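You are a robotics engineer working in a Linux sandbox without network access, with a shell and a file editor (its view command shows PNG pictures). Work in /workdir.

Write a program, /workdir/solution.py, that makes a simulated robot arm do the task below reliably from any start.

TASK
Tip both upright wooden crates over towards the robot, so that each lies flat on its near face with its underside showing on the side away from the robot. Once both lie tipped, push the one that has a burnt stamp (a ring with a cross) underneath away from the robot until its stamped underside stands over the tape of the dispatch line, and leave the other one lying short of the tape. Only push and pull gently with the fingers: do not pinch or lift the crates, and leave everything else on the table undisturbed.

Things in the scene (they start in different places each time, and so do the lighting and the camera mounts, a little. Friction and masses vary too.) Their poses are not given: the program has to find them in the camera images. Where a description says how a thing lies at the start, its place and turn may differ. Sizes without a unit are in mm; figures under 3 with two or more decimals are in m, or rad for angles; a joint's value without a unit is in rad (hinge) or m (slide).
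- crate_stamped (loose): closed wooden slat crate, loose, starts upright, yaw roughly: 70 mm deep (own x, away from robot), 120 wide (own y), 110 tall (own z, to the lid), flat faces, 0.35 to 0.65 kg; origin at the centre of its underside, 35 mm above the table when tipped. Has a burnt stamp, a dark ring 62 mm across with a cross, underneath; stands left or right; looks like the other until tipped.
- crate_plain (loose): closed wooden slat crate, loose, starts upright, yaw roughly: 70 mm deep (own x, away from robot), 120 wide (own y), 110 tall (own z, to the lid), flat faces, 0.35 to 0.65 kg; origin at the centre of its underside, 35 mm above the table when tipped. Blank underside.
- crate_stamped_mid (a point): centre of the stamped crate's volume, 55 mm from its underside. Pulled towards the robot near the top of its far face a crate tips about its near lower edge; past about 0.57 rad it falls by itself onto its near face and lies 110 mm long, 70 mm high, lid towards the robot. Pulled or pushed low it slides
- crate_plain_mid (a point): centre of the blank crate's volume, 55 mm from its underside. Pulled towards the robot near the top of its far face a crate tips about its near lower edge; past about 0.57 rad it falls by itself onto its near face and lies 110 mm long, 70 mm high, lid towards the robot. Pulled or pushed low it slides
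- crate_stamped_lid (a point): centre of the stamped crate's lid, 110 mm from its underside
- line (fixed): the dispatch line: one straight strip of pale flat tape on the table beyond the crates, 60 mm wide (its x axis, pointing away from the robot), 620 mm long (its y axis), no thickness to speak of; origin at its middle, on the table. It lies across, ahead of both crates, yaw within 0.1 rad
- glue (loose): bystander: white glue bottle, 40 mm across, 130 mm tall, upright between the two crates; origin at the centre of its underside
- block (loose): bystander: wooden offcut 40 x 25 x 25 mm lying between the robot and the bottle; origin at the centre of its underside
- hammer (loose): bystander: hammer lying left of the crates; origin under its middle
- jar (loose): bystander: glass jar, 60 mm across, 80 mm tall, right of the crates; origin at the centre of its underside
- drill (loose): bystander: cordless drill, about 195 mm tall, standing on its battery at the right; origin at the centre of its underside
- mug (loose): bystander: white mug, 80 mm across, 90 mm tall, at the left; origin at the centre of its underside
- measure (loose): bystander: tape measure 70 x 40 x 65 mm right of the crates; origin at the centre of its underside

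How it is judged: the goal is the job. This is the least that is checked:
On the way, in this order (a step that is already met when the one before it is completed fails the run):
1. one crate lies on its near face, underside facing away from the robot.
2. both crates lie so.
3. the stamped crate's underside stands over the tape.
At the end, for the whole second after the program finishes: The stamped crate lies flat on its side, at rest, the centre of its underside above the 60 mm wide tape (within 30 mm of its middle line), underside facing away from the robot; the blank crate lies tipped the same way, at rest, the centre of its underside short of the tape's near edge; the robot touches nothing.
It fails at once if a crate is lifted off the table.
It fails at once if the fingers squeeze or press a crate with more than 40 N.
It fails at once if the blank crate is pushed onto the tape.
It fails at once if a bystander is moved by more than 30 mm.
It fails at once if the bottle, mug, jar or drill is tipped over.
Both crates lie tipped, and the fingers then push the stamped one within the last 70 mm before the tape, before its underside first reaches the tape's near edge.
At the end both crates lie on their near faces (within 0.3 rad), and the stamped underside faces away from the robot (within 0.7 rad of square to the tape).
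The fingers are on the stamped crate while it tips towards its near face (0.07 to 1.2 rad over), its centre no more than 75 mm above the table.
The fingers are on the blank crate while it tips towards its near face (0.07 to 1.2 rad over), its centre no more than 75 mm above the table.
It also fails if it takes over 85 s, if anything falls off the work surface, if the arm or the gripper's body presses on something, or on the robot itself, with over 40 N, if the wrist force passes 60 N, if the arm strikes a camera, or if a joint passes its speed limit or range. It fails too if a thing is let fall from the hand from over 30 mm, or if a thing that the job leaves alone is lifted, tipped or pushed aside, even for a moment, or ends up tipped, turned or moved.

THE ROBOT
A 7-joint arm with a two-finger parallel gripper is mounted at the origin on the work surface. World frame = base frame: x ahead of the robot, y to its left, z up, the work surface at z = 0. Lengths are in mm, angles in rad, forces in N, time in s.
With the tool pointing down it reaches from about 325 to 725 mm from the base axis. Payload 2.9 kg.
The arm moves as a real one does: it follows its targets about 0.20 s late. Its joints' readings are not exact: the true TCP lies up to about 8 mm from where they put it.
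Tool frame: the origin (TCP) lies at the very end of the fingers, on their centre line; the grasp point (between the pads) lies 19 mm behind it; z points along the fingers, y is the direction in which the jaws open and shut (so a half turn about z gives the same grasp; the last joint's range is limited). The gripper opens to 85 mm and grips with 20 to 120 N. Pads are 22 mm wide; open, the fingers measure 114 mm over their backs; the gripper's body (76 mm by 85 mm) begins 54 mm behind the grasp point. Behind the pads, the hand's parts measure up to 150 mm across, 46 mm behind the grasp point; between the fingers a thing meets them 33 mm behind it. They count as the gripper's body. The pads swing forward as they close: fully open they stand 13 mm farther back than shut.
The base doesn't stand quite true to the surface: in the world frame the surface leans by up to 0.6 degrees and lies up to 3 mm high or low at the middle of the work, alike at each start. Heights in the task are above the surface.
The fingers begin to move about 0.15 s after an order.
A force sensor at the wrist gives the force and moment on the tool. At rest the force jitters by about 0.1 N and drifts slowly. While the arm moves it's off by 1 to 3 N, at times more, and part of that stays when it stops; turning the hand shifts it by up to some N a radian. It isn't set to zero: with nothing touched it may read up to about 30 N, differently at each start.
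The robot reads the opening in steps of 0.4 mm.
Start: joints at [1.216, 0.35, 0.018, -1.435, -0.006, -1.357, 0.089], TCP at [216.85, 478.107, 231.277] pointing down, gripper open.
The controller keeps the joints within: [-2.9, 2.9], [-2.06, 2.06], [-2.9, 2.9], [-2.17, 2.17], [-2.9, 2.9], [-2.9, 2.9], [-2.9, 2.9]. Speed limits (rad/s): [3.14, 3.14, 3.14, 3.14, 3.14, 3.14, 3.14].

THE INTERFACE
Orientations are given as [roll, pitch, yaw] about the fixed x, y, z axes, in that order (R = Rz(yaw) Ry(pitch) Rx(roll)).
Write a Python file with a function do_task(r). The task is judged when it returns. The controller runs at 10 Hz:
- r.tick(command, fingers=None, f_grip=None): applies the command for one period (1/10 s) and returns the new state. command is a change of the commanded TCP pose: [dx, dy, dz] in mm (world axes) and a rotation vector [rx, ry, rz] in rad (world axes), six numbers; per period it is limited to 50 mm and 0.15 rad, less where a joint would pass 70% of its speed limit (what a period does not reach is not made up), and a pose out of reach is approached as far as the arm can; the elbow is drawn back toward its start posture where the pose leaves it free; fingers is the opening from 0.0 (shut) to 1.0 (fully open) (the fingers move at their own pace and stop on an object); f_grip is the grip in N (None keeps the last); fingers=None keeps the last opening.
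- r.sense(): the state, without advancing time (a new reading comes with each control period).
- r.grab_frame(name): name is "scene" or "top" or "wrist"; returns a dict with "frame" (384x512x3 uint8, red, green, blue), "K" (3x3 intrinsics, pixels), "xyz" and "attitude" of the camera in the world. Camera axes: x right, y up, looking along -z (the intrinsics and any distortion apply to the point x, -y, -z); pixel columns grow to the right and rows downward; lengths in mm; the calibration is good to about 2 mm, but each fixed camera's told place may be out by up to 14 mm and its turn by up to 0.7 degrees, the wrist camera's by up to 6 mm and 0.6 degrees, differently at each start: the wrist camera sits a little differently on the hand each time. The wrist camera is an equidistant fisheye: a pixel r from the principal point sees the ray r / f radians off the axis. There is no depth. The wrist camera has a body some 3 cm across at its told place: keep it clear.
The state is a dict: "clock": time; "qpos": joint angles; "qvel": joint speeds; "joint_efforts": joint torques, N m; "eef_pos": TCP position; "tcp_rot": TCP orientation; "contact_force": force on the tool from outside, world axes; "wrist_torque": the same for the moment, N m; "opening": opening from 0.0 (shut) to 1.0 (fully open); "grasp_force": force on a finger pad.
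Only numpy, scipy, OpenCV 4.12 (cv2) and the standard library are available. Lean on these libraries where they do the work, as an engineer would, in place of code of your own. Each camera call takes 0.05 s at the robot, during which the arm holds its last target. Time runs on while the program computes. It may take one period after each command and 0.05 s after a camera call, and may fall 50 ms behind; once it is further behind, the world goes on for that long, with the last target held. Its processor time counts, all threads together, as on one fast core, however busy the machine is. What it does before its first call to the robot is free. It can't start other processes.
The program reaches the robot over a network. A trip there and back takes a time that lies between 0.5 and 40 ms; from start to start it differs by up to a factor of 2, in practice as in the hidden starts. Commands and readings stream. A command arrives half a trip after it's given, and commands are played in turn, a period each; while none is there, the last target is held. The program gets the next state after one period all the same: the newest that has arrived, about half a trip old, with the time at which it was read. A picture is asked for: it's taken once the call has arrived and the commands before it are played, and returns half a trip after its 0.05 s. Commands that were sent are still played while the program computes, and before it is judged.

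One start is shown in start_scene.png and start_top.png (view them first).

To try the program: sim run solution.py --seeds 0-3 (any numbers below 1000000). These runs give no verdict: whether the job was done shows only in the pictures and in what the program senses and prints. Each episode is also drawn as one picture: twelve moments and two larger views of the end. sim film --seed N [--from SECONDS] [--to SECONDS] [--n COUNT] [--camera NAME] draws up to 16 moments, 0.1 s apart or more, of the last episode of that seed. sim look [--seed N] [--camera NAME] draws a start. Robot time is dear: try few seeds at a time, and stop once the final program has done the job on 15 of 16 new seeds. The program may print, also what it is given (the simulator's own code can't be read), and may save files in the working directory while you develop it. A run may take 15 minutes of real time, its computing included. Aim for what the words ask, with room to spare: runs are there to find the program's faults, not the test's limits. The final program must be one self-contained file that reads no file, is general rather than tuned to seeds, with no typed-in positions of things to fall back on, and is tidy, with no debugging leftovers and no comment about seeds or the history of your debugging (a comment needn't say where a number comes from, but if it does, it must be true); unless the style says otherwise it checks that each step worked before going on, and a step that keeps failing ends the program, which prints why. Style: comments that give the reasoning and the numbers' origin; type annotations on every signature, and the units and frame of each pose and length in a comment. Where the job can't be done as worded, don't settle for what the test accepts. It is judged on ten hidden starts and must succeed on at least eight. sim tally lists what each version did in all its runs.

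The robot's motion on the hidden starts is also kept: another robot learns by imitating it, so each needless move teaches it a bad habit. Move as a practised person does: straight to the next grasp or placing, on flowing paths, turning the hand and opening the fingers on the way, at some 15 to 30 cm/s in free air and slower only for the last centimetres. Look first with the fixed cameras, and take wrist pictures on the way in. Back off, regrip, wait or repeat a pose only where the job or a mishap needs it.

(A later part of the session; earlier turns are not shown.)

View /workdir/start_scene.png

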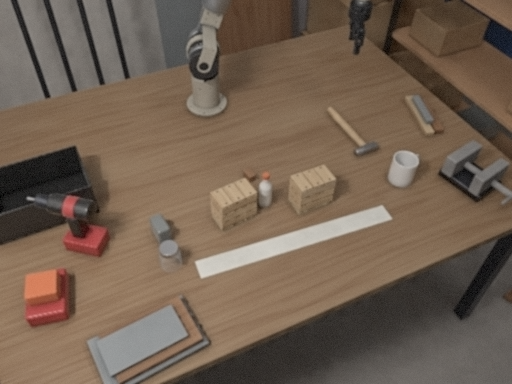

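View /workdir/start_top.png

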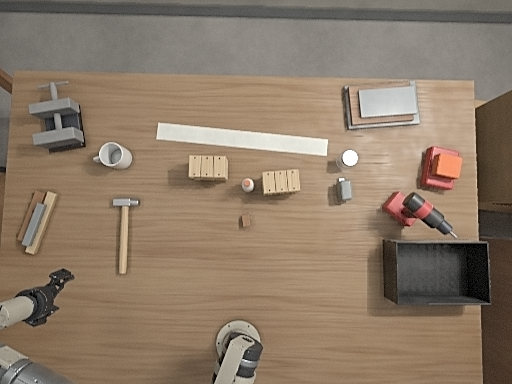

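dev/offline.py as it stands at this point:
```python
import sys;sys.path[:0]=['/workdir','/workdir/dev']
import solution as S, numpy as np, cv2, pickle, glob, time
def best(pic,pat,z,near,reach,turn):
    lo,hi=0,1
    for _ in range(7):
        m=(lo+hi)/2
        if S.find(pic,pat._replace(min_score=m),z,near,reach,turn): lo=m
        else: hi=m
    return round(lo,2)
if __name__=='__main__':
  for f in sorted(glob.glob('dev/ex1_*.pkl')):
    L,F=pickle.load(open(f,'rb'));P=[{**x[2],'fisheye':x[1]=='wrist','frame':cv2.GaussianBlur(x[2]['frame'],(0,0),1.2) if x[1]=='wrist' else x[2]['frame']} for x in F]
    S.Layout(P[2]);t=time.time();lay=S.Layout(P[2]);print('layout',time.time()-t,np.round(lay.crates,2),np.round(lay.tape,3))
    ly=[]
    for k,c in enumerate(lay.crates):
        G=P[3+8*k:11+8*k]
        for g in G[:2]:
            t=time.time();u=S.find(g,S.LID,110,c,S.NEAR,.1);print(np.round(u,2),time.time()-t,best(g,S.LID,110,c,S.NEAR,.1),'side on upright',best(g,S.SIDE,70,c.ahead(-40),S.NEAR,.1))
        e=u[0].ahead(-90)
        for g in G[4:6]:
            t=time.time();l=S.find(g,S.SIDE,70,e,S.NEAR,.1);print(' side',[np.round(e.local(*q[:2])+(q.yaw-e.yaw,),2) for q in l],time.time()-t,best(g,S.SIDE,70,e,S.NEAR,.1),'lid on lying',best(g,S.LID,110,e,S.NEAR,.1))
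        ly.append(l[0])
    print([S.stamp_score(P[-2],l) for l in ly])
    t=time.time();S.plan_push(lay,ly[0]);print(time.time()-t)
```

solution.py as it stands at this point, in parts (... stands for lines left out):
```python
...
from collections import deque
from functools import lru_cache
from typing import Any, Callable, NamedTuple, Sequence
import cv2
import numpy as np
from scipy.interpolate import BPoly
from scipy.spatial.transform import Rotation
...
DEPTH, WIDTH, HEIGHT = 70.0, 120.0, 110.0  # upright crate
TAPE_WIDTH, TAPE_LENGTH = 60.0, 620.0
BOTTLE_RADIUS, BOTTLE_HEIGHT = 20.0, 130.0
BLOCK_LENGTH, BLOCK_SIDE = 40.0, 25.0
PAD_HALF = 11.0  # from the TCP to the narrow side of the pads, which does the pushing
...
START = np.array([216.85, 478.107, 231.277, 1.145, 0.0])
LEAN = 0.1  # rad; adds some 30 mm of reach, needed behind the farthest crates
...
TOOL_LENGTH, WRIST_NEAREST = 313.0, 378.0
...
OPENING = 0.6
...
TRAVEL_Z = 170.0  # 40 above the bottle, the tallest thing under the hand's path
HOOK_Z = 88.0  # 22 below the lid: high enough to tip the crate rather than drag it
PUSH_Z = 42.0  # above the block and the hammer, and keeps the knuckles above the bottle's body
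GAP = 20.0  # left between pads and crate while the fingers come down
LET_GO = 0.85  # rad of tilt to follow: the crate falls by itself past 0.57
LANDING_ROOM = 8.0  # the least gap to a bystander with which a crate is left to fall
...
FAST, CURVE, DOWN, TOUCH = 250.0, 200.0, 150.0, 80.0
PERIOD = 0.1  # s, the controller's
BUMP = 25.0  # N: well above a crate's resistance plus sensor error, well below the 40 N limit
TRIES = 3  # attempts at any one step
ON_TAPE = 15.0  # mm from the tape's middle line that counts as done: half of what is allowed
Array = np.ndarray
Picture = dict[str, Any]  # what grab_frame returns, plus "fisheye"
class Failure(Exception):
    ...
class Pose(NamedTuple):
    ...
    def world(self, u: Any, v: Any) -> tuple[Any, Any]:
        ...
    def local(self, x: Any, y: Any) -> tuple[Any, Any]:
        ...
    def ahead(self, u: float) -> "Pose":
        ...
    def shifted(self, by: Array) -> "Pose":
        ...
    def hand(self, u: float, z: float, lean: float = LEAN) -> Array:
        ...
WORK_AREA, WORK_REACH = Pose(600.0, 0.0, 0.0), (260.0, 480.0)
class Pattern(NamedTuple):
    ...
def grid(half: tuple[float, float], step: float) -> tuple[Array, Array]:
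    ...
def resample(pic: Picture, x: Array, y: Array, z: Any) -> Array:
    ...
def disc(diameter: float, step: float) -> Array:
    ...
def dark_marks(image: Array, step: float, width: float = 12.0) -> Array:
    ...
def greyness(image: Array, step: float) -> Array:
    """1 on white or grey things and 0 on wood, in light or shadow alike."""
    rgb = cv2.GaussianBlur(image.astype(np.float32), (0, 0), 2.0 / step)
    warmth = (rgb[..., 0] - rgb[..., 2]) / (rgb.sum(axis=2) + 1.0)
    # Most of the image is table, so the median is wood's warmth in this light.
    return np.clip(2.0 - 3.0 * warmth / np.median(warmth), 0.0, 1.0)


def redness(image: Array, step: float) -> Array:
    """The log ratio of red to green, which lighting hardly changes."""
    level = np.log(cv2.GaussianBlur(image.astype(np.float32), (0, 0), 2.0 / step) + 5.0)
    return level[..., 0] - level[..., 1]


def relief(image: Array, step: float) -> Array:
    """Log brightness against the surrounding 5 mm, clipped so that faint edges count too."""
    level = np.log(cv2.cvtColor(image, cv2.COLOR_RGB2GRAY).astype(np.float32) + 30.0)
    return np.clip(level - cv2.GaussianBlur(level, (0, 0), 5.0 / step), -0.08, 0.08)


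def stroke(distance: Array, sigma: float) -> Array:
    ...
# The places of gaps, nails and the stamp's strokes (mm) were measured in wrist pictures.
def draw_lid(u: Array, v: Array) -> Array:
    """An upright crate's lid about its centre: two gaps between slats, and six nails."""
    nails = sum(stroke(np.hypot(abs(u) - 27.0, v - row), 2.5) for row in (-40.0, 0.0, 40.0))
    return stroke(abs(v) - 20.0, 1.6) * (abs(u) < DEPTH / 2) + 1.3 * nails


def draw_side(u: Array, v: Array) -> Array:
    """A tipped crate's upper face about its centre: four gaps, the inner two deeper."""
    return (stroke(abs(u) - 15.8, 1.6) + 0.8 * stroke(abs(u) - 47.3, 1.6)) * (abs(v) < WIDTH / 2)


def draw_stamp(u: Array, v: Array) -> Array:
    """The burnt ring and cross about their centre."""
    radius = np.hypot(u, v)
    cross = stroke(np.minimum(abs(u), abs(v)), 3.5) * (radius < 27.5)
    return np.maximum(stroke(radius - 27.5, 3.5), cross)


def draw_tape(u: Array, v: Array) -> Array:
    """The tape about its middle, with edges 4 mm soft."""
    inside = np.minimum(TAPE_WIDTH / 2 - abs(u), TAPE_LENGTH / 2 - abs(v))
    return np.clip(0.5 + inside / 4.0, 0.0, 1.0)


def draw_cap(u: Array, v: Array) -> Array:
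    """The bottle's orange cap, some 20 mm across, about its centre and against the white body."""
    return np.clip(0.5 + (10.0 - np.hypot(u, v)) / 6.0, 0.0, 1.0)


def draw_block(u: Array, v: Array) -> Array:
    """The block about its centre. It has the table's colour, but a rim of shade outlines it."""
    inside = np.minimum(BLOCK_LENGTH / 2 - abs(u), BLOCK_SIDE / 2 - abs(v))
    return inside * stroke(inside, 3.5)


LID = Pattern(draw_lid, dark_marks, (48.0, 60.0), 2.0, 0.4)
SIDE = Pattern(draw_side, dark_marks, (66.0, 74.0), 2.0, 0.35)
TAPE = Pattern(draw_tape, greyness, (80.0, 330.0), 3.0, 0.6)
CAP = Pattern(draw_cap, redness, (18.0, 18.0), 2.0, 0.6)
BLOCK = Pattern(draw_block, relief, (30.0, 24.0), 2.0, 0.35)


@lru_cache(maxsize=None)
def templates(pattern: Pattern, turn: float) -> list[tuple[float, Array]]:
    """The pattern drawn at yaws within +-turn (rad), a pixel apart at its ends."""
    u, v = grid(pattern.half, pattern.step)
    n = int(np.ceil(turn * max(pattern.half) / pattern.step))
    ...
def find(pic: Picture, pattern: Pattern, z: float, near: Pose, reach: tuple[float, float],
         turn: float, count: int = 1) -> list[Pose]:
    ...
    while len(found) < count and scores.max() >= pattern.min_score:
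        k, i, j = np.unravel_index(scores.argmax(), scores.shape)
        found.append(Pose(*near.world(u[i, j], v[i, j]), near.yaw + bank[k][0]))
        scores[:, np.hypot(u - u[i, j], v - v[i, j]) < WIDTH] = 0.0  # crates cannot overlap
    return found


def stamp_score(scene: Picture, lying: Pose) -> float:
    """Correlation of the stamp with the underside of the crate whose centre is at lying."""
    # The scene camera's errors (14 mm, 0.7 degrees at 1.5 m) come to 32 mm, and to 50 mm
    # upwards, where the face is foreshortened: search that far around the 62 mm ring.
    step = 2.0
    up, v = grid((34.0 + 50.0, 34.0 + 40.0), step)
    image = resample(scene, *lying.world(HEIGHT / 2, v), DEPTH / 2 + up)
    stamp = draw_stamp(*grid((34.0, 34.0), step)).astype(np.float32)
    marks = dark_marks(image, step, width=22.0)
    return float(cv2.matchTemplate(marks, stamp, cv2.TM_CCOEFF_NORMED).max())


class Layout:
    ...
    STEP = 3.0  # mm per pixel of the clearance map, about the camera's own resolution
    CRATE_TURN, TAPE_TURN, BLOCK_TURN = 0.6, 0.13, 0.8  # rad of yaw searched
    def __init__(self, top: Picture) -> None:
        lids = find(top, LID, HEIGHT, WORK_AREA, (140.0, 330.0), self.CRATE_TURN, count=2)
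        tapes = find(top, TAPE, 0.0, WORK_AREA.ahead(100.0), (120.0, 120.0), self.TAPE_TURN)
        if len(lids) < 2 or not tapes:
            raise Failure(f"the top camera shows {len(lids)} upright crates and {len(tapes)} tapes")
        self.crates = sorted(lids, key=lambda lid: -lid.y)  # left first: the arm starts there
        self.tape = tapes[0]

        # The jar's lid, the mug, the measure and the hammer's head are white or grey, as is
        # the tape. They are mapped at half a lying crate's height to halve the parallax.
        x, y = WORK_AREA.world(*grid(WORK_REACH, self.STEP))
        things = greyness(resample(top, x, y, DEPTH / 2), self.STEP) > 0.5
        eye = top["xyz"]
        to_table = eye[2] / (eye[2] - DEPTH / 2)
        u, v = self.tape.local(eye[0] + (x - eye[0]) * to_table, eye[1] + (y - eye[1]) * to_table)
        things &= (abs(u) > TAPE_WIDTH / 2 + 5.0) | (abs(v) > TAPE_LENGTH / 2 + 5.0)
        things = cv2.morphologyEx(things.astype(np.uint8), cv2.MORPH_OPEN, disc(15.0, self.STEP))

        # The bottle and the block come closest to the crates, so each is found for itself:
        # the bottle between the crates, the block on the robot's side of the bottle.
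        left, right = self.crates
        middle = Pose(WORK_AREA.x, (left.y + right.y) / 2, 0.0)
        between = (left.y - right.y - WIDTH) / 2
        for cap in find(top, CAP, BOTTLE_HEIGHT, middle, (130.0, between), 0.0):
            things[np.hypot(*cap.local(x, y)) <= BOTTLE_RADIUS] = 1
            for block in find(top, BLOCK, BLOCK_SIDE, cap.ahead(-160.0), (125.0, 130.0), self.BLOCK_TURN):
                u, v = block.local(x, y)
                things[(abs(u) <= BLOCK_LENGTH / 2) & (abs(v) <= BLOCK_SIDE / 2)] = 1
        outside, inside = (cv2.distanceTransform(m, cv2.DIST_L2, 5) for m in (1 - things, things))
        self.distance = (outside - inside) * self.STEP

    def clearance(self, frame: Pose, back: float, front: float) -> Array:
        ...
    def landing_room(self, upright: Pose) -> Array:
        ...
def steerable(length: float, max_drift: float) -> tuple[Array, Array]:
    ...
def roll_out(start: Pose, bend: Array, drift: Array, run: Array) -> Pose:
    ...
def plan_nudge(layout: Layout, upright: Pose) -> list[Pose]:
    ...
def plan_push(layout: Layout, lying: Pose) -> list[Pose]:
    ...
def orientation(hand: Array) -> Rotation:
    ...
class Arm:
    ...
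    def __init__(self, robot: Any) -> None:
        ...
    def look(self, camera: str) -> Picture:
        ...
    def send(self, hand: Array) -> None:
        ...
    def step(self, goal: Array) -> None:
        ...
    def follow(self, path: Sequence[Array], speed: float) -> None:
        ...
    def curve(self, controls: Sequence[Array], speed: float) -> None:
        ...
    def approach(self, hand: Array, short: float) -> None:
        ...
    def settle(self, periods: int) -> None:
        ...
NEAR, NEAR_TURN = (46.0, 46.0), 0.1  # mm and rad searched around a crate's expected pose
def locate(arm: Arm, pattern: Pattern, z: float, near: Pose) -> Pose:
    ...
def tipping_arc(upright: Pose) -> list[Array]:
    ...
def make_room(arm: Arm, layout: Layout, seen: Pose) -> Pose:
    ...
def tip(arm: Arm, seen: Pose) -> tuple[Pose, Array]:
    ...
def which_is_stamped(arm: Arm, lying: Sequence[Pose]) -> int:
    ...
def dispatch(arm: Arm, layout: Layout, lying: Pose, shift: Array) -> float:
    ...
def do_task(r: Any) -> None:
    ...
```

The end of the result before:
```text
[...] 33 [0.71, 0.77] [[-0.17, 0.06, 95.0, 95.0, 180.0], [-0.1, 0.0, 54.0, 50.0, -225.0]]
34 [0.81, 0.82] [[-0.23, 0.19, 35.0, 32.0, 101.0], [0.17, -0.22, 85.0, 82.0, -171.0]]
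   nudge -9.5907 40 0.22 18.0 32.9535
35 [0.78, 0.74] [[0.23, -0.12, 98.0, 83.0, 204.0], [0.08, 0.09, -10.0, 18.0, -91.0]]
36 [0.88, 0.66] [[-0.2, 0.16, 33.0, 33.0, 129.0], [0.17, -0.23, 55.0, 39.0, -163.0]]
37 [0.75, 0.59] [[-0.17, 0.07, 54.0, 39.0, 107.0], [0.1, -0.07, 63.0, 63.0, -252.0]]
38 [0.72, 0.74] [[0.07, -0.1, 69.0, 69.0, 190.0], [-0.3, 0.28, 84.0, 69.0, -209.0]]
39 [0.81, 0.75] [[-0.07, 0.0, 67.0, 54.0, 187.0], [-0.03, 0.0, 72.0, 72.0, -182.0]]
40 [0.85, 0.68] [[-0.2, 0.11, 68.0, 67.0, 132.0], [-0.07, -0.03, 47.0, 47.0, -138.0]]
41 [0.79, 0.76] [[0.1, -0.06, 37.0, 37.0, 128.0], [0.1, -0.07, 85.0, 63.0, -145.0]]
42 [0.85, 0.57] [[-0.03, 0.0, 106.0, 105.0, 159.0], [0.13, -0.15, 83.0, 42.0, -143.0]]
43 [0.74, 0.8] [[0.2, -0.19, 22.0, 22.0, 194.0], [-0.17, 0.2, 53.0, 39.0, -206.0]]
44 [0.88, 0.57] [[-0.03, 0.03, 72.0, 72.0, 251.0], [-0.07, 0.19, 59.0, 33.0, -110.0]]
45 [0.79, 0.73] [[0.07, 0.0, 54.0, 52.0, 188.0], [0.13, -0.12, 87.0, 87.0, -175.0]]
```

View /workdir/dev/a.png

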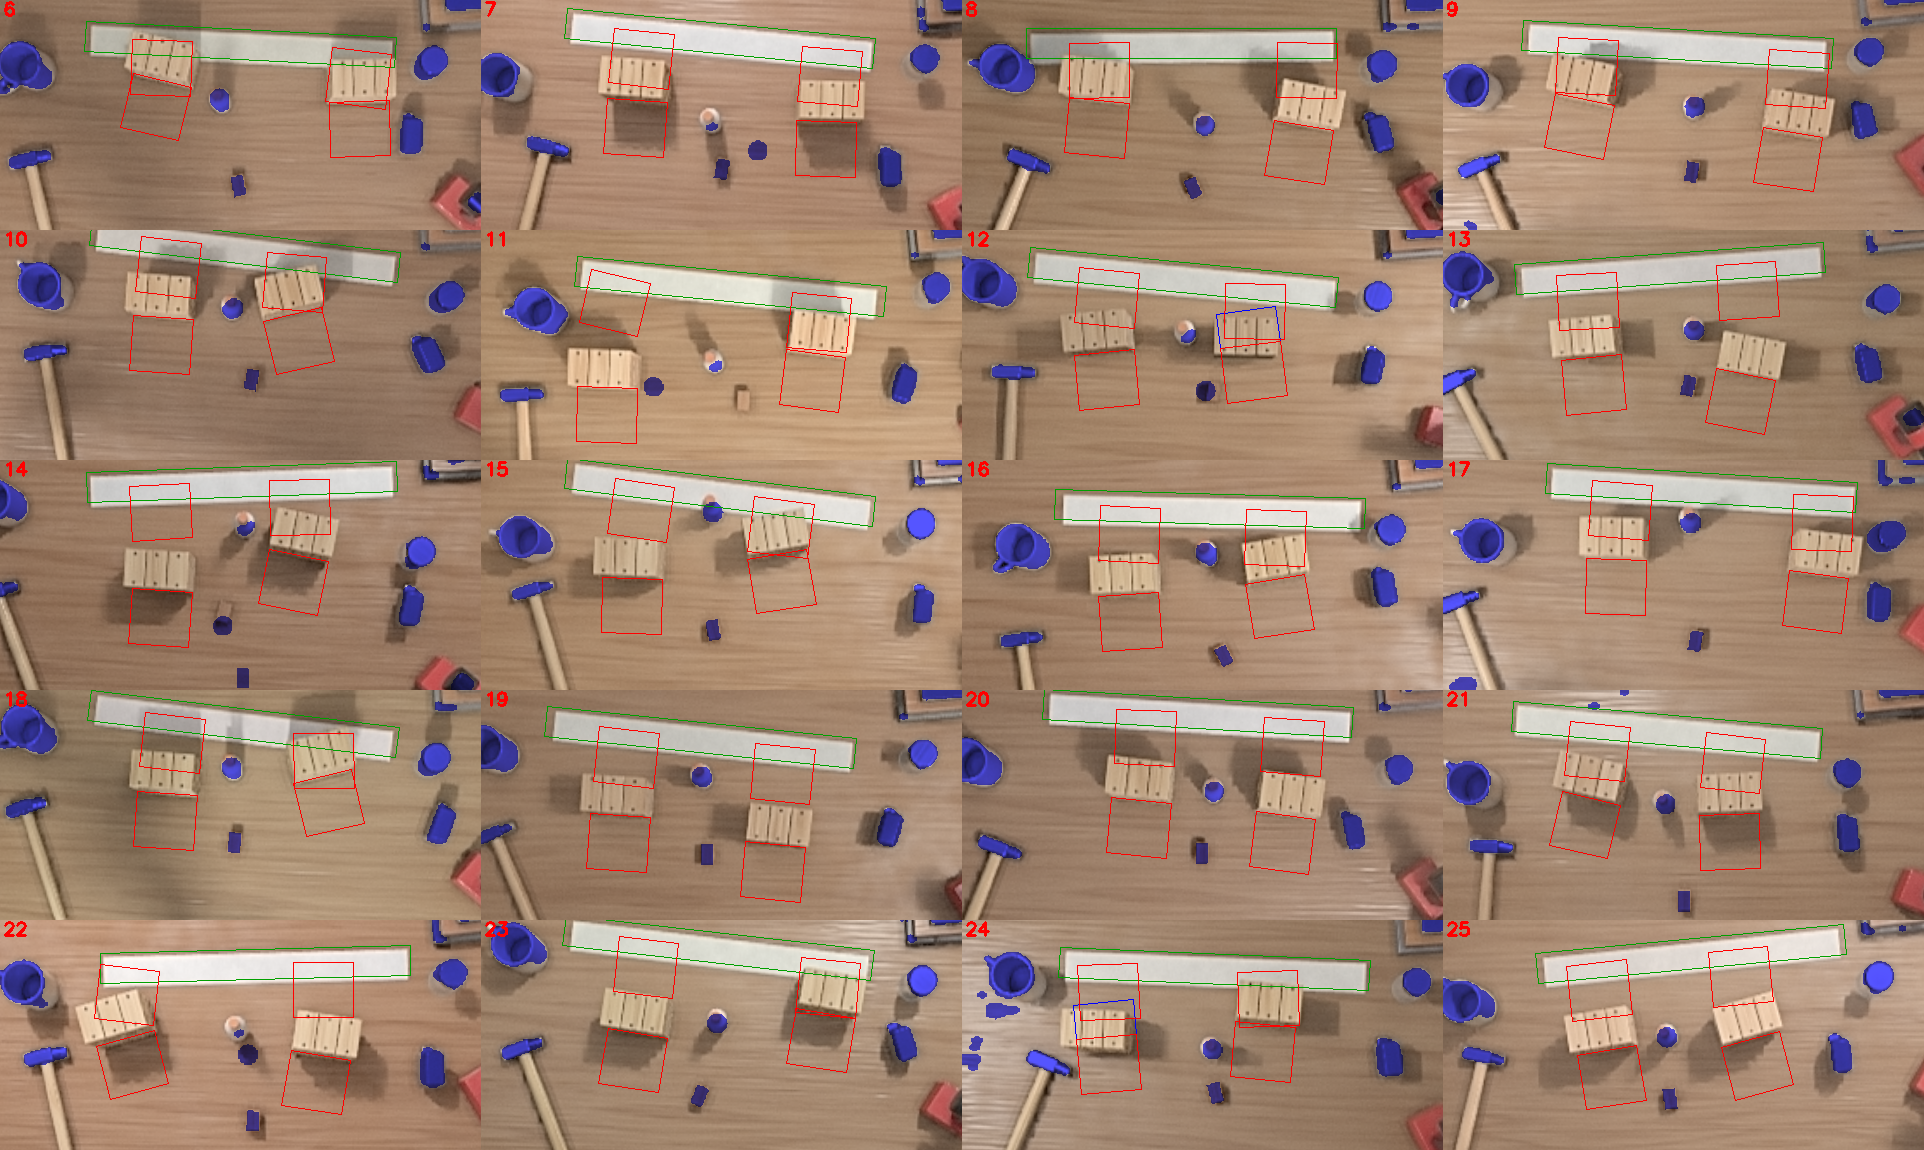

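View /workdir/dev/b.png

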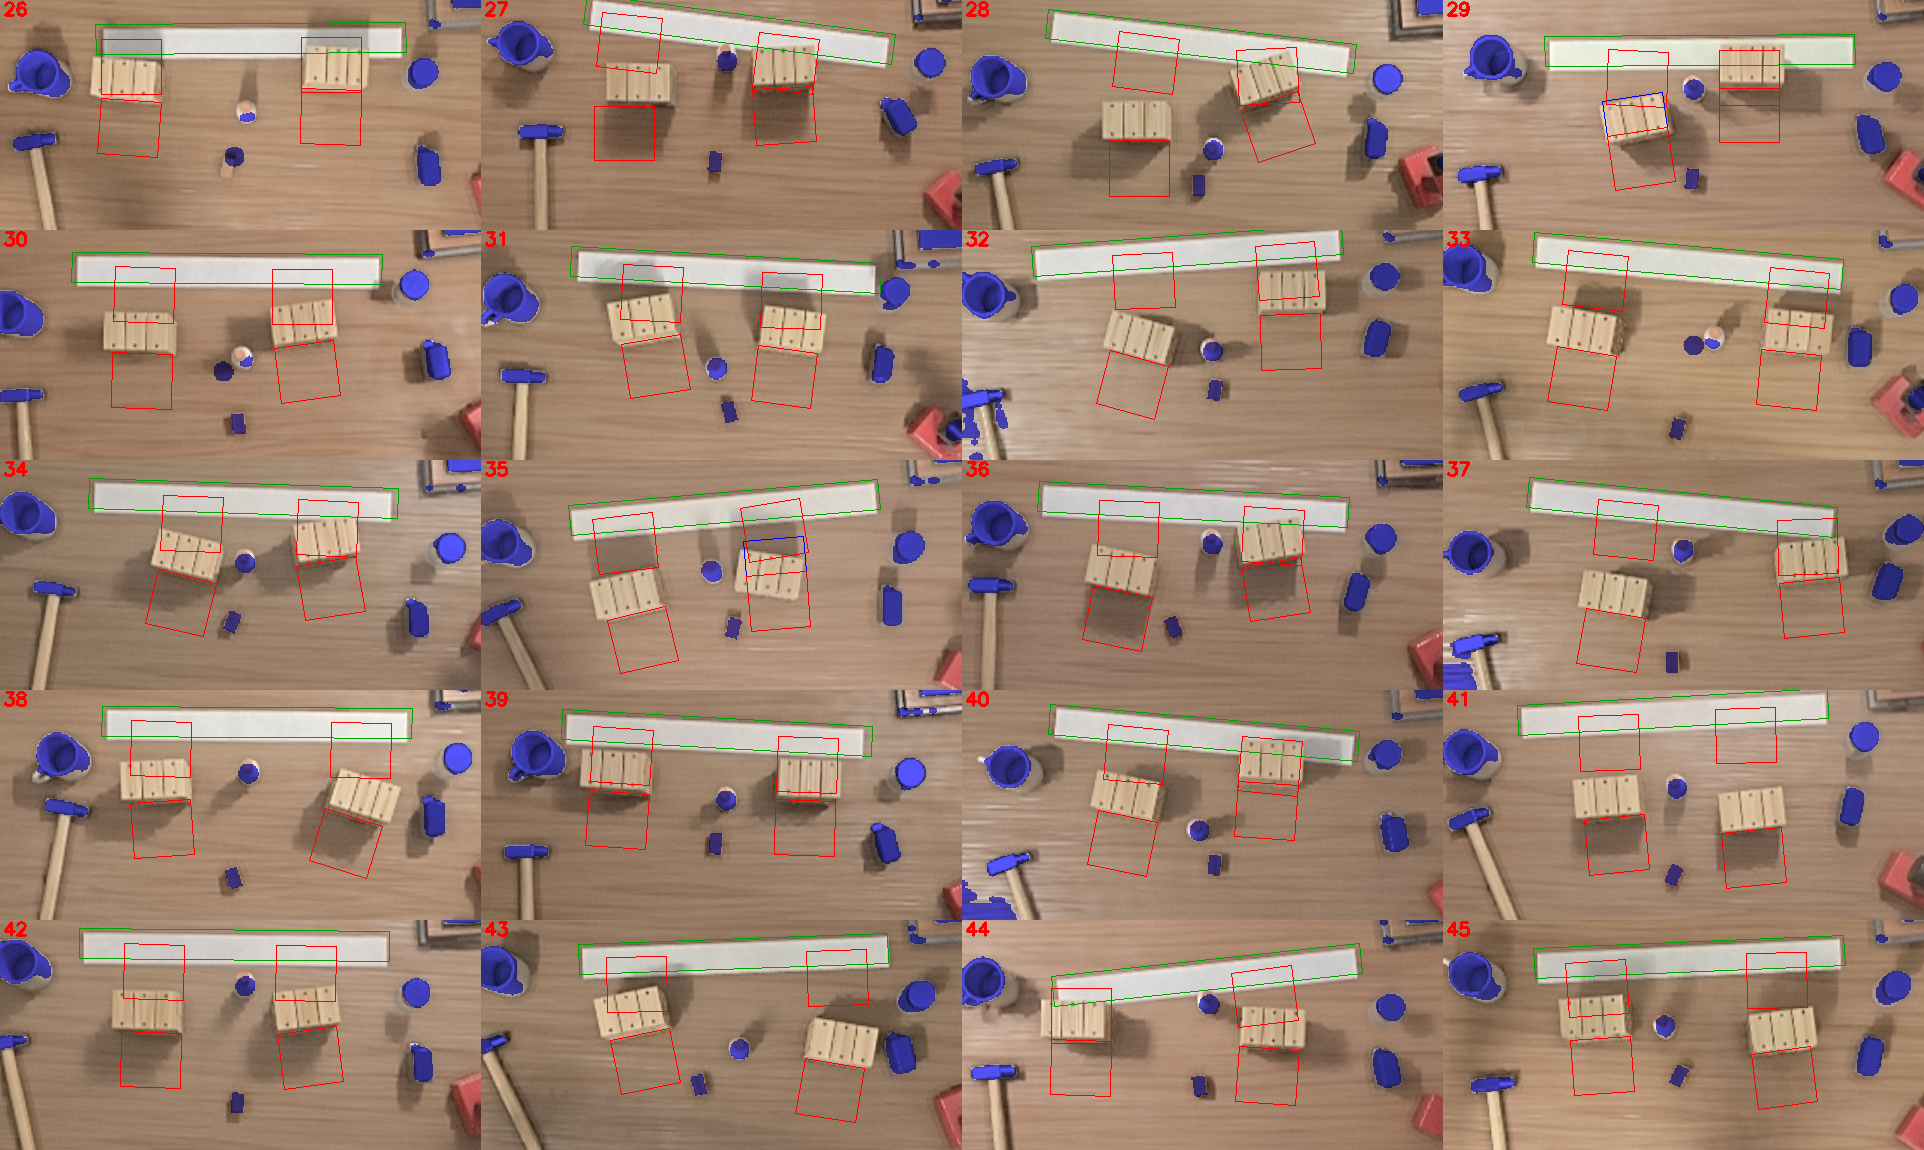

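```bash
cd /workdir; cat > dev/ed.py <<'E'
class Ed:
    def __init__(s,p='/workdir/solution.py'): s.p=p;s.s=open(p).read()
    def rep(s,a,b):
        assert s.s.count(a)==1,(s.s.count(a),a)
        s.s=s.s.replace(a,b)
    def between(s,a,b,new):
        i=s.s.index(a);j=s.s.index(b,i);s.s=s.s[:i]+new+s.s[j:]
    def save(s): open(s.p,'w').write(s.s)
E
python3 - <<'E'
import sys;sys.path.insert(0,'dev')
from ed import Ed
e=Ed()
e.between('def redness','def relief','')
e.between('def draw_cap','def draw_block','')
e.rep('CAP = Pattern(draw_cap, redness, (18.0, 18.0), 2.0, 0.6)\n','')
e.rep('def stamp_score','''def find_bottle(top: Picture, left: Pose, right: Pose) -> Pose:
    """World pose of the bottle between two crates: its orange cap is the reddest spot there."""
    step = 2.0
    middle = Pose(WORK_AREA.x, (left.y + right.y) / 2, 0.0)
    x, y = middle.world(*grid((130.0, (left.y - right.y - WIDTH) / 2), step))
    rgb = resample(top, x, y, BOTTLE_HEIGHT).astype(np.float32)
    red = rgb[..., 0] - rgb[..., 1]
    # A difference of Gaussians sized for the 20 mm cap against the white body around it.
    spot = cv2.GaussianBlur(red, (0, 0), 5.0 / step) - cv2.GaussianBlur(red, (0, 0), 10.0 / step)
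    return Pose(x.flat[spot.argmax()], y.flat[spot.argmax()], 0.0)


def stamp_score''')
e.between('        left, right = self.crates','        outside, inside','''        bottle = find_bottle(top, *self.crates)
        things[np.hypot(*bottle.local(x, y)) <= BOTTLE_RADIUS] = 1
        for block in find(top, BLOCK, BLOCK_SIDE, bottle.ahead(-160.0), (125.0, 130.0), self.BLOCK_TURN):
            u, v = block.local(x, y)
            things[(abs(u) <= BLOCK_LENGTH / 2) & (abs(v) <= BLOCK_SIDE / 2)] = 1
''')
e.rep("2.0, 0.35)\n\n","2.0, 0.4)\n\n")
e.between('def draw_side','def draw_stamp','''def draw_side(u: Array, v: Array) -> Array:
    """A tipped crate's upper face about its centre: paler than the table, with four gaps.

    The gaps alone would also match one slat further on; the outline settles that.
    """
    gaps = stroke(abs(u) - 15.8, 1.6) + stroke(abs(u) - 47.3, 1.6)
    face = np.clip(0.5 + np.minimum(HEIGHT / 2 - abs(u), WIDTH / 2 - abs(v)) / 3.0, 0.0, 1.0)
    level = (face * (1.0 - 1.2 * gaps)).astype(np.float32)
    return np.clip(level - cv2.GaussianBlur(level, (0, 0), 2.5), -0.25, 0.25)  # as relief() does


''')
e.rep("Pattern(draw_side, dark_marks, (66.0, 74.0)","Pattern(draw_side, relief, (70.0, 74.0)")
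e.save()
E
python3 dev/offline.py | grep -v '^\[\[';python3 dev/looks.py 6 | cut -c1-60 | paste - - 
cat > dev/logged.py <<'E'
import sys;sys.path[:0]=['/workdir']
import solution as S, pickle, time, numpy as np
class Spy:
    def __init__(s,r): s.r=r;s.log=[];s.finds=[];s.pics=[]
    def sense(s): return s.r.sense()
    def tick(s,*a): st=s.r.tick(*a);s.log.append((a[0],st));return st
    def grab_frame(s,n): p=s.r.grab_frame(n);s.pics.append((n,len(s.log),p));return p
def do_task(r):
    spy=Spy(r);of=S.find;oss=S.stamp_score;op=S.plan_push;plans=[]
    def f(pic,pat,*a,**k):
        o=of(pic,pat,*a,**k);name=[n for n in('LID','SIDE','TAPE','BLOCK') if getattr(S,n) is pat][0]
        spy.finds.append((len(spy.pics)-1,name,a[0],tuple(a[1]),a[2],a[3],[tuple(p) for p in o]))
        if pic['fisheye']: print(name,[np.round(a[1].local(*p[:2])+(p.yaw-a[1].yaw,),2).tolist() for p in o])
        return o
    def ss(*a): o=oss(*a);print('stamp',round(o,2));return o
    S.find=f;S.stamp_score=ss
    try: S.do_task(spy)
    finally:
        for n in('top','scene'): spy.grab_frame(n)
        tag='%d'%int(time.time()*1000);print(tag)
        pickle.dump((spy.log,spy.pics,spy.finds),open(f'/workdir/dev/log_{tag}.pkl','wb'))
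E
```

View /workdir/dev/a.png

```text
layout 0.39622020721435547 [[ 6.58e+02  1.68e+02 -3.70e-01]
 [ 5.86e+02 -1.86e+02  0.00e+00]] [ 7.30e+02 -1.50e+01 -1.04e-01]
 side [] 0.04575705528259277 0.16 lid on lying 0.21
 side [array([-2.  , -2.  ,  0.02])] 0.043857574462890625 0.5 lid on lying 0.2
 side [] 0.04441523551940918 0.25 lid on lying 0.26
 side [array([-2.  , -2.  ,  0.02])] 0.044969797134399414 0.44 lid on lying 0.22
[0.345572292804718, 0.7913297414779663]
0.02407097816467285
layout 0.3699758052825928 [[ 6.20e+02  2.28e+02  1.30e-01]
 [ 6.24e+02 -2.20e+02 -1.70e-01]] [7.03e+02 4.80e+01 8.70e-02]
 side [array([-2., -0.,  0.])] 0.044008731842041016 0.39 lid on lying 0.26
 side [array([-2., -0.,  0.])] 0.04505658149719238 0.56 lid on lying 0.25
 side [array([-2., -2.,  0.])] 0.0434114933013916 0.38 lid on lying 0.27
 side [array([-2., -2.,  0.])] 0.0433347225189209 0.57 lid on lying 0.25
[0.31112250685691833, 0.9030896425247192]
0.006168365478515625
6 [0.78] [[-0.23, 0.19, 45.0, 43.0, 156.0], [0.03, -0.15, 21	7 [0.48] [[-0.07, -0.04, 70.0, 70.0, 151.0], [-0.03, -0.04, 
8 [0.72] [[-0.1, 0.1, 38.0, 38.0, 164.0], [-0.17, 0.15, 68.0	9 [0.56] [[-0.2, 0.15, 94.0, 94.0, 178.0], [-0.17, 0.1, 68.0
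10 [0.75] [[-0.07, -0.05, 61.0, 55.0, 148.0], [0.23, -0.32, 	11 [0.74] [[-0.03, -0.07, 69.0, 31.0, 227.0], [-0.13, 0.04, 
   nudge -12.0 30 0.17 15.0 42.0	12 [0.47] [[0.1, -0.2, 82.0, 81.0, 147.0], [0.17, -0.1, -12.
13 [0.62] [[0.1, -0.05, 111.0, 111.0, 168.0], [-0.2, 0.27, 3	14 [0.66] [[-0.07, 0.13, 51.0, 51.0, 166.0], [-0.2, 0.23, 46
15 [0.63] [[-0.03, -0.12, 90.0, 64.0, 151.0], [0.17, -0.29, 	16 [0.81] [[0.07, -0.11, 102.0, 75.0, 159.0], [0.17, -0.21, 
17 [0.66] [[-0.03, -0.05, 95.0, 61.0, 158.0], [-0.13, 0.1, 4	18 [0.63] [[-0.07, -0.05, 69.0, 45.0, 137.0], [0.23, -0.23, 
19 [0.59] [[-0.07, -0.05, 108.0, 76.0, 142.0], [-0.1, 0.0, 6	20 [0.65] [[-0.1, 0.05, 57.0, 57.0, 102.0], [-0.13, 0.06, 52
21 [0.73] [[-0.23, 0.13, 72.0, 27.0, 134.0], [0.03, -0.14, 4	22 [0.76] [[0.27, -0.38, 60.0, 60.0, 251.0], [-0.17, 0.17, 5
23 [0.67] [[-0.17, 0.06, 68.0, 68.0, 140.0], [-0.17, 0.06, 6	   nudge 3.0 25 0.12 19.772099 32.3628
24 [0.76] [[0.09, -0.04, 3.0, 20.0, 214.0], [-0.1, 0.13, 21.	25 [0.73] [[0.17, -0.05, 35.0, 35.0, 190.0], [0.27, -0.16, 8
26 [0.63] [[-0.07, 0.07, 68.0, 63.0, 240.0], [-0.03, 0.03, 8	27 [0.67] [[0.0, -0.11, 63.0, 63.0, 216.0], [0.07, -0.19, 64
28 [0.73] [[0.0, -0.13, 48.0, 48.0, 103.0], [0.33, -0.28, 59	   nudge 6.0 15 -0.05 22.1814 41.3628
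29 [0.7] [[0.15, -0.19, 6.0, 22.0, 122.0], [0.0, 0.0, 33.0, 	30 [0.73] [[-0.03, 0.0, 120.0, 120.0, 162.0], [0.13, -0.14, 
31 [0.54] [[0.17, -0.22, 41.0, 41.0, 146.0], [-0.13, 0.09, 3	32 [0.7] [[-0.27, 0.31, 71.0, 60.0, 90.0], [0.03, 0.04, 78.0
33 [0.77] [[-0.17, 0.06, 95.0, 95.0, 180.0], [-0.1, 0.0, 54.	34 [0.82] [[-0.23, 0.19, 35.0, 32.0, 101.0], [0.17, -0.22, 8
   nudge -9.5907 40 0.22 18.0 32.9535	35 [0.74] [[0.23, -0.12, 97.0, 85.0, 204.0], [0.08, 0.09, -1
36 [0.66] [[-0.2, 0.16, 33.0, 33.0, 129.0], [0.17, -0.23, 57	37 [0.59] [[-0.17, 0.07, 54.0, 40.0, 107.0], [0.1, -0.07, 63
38 [0.74] [[0.07, -0.1, 69.0, 69.0, 190.0], [-0.3, 0.28, 84.	39 [0.75] [[-0.07, 0.0, 67.0, 54.0, 187.0], [-0.03, 0.0, 72.
40 [0.68] [[-0.2, 0.11, 65.0, 65.0, 132.0], [-0.07, -0.03, 4	41 [0.76] [[0.1, -0.06, 37.0, 37.0, 128.0], [0.1, -0.07, 85.
42 [0.57] [[-0.03, 0.0, 106.0, 106.0, 159.0], [0.13, -0.15, 	43 [0.8] [[0.2, -0.19, 22.0, 22.0, 194.0], [-0.17, 0.2, 53.0
44 [0.57] [[-0.03, 0.03, 72.0, 72.0, 251.0], [-0.07, 0.19, 5	45 [0.73] [[0.07, 0.0, 53.0, 51.0, 188.0], [0.13, -0.12, 87.
```

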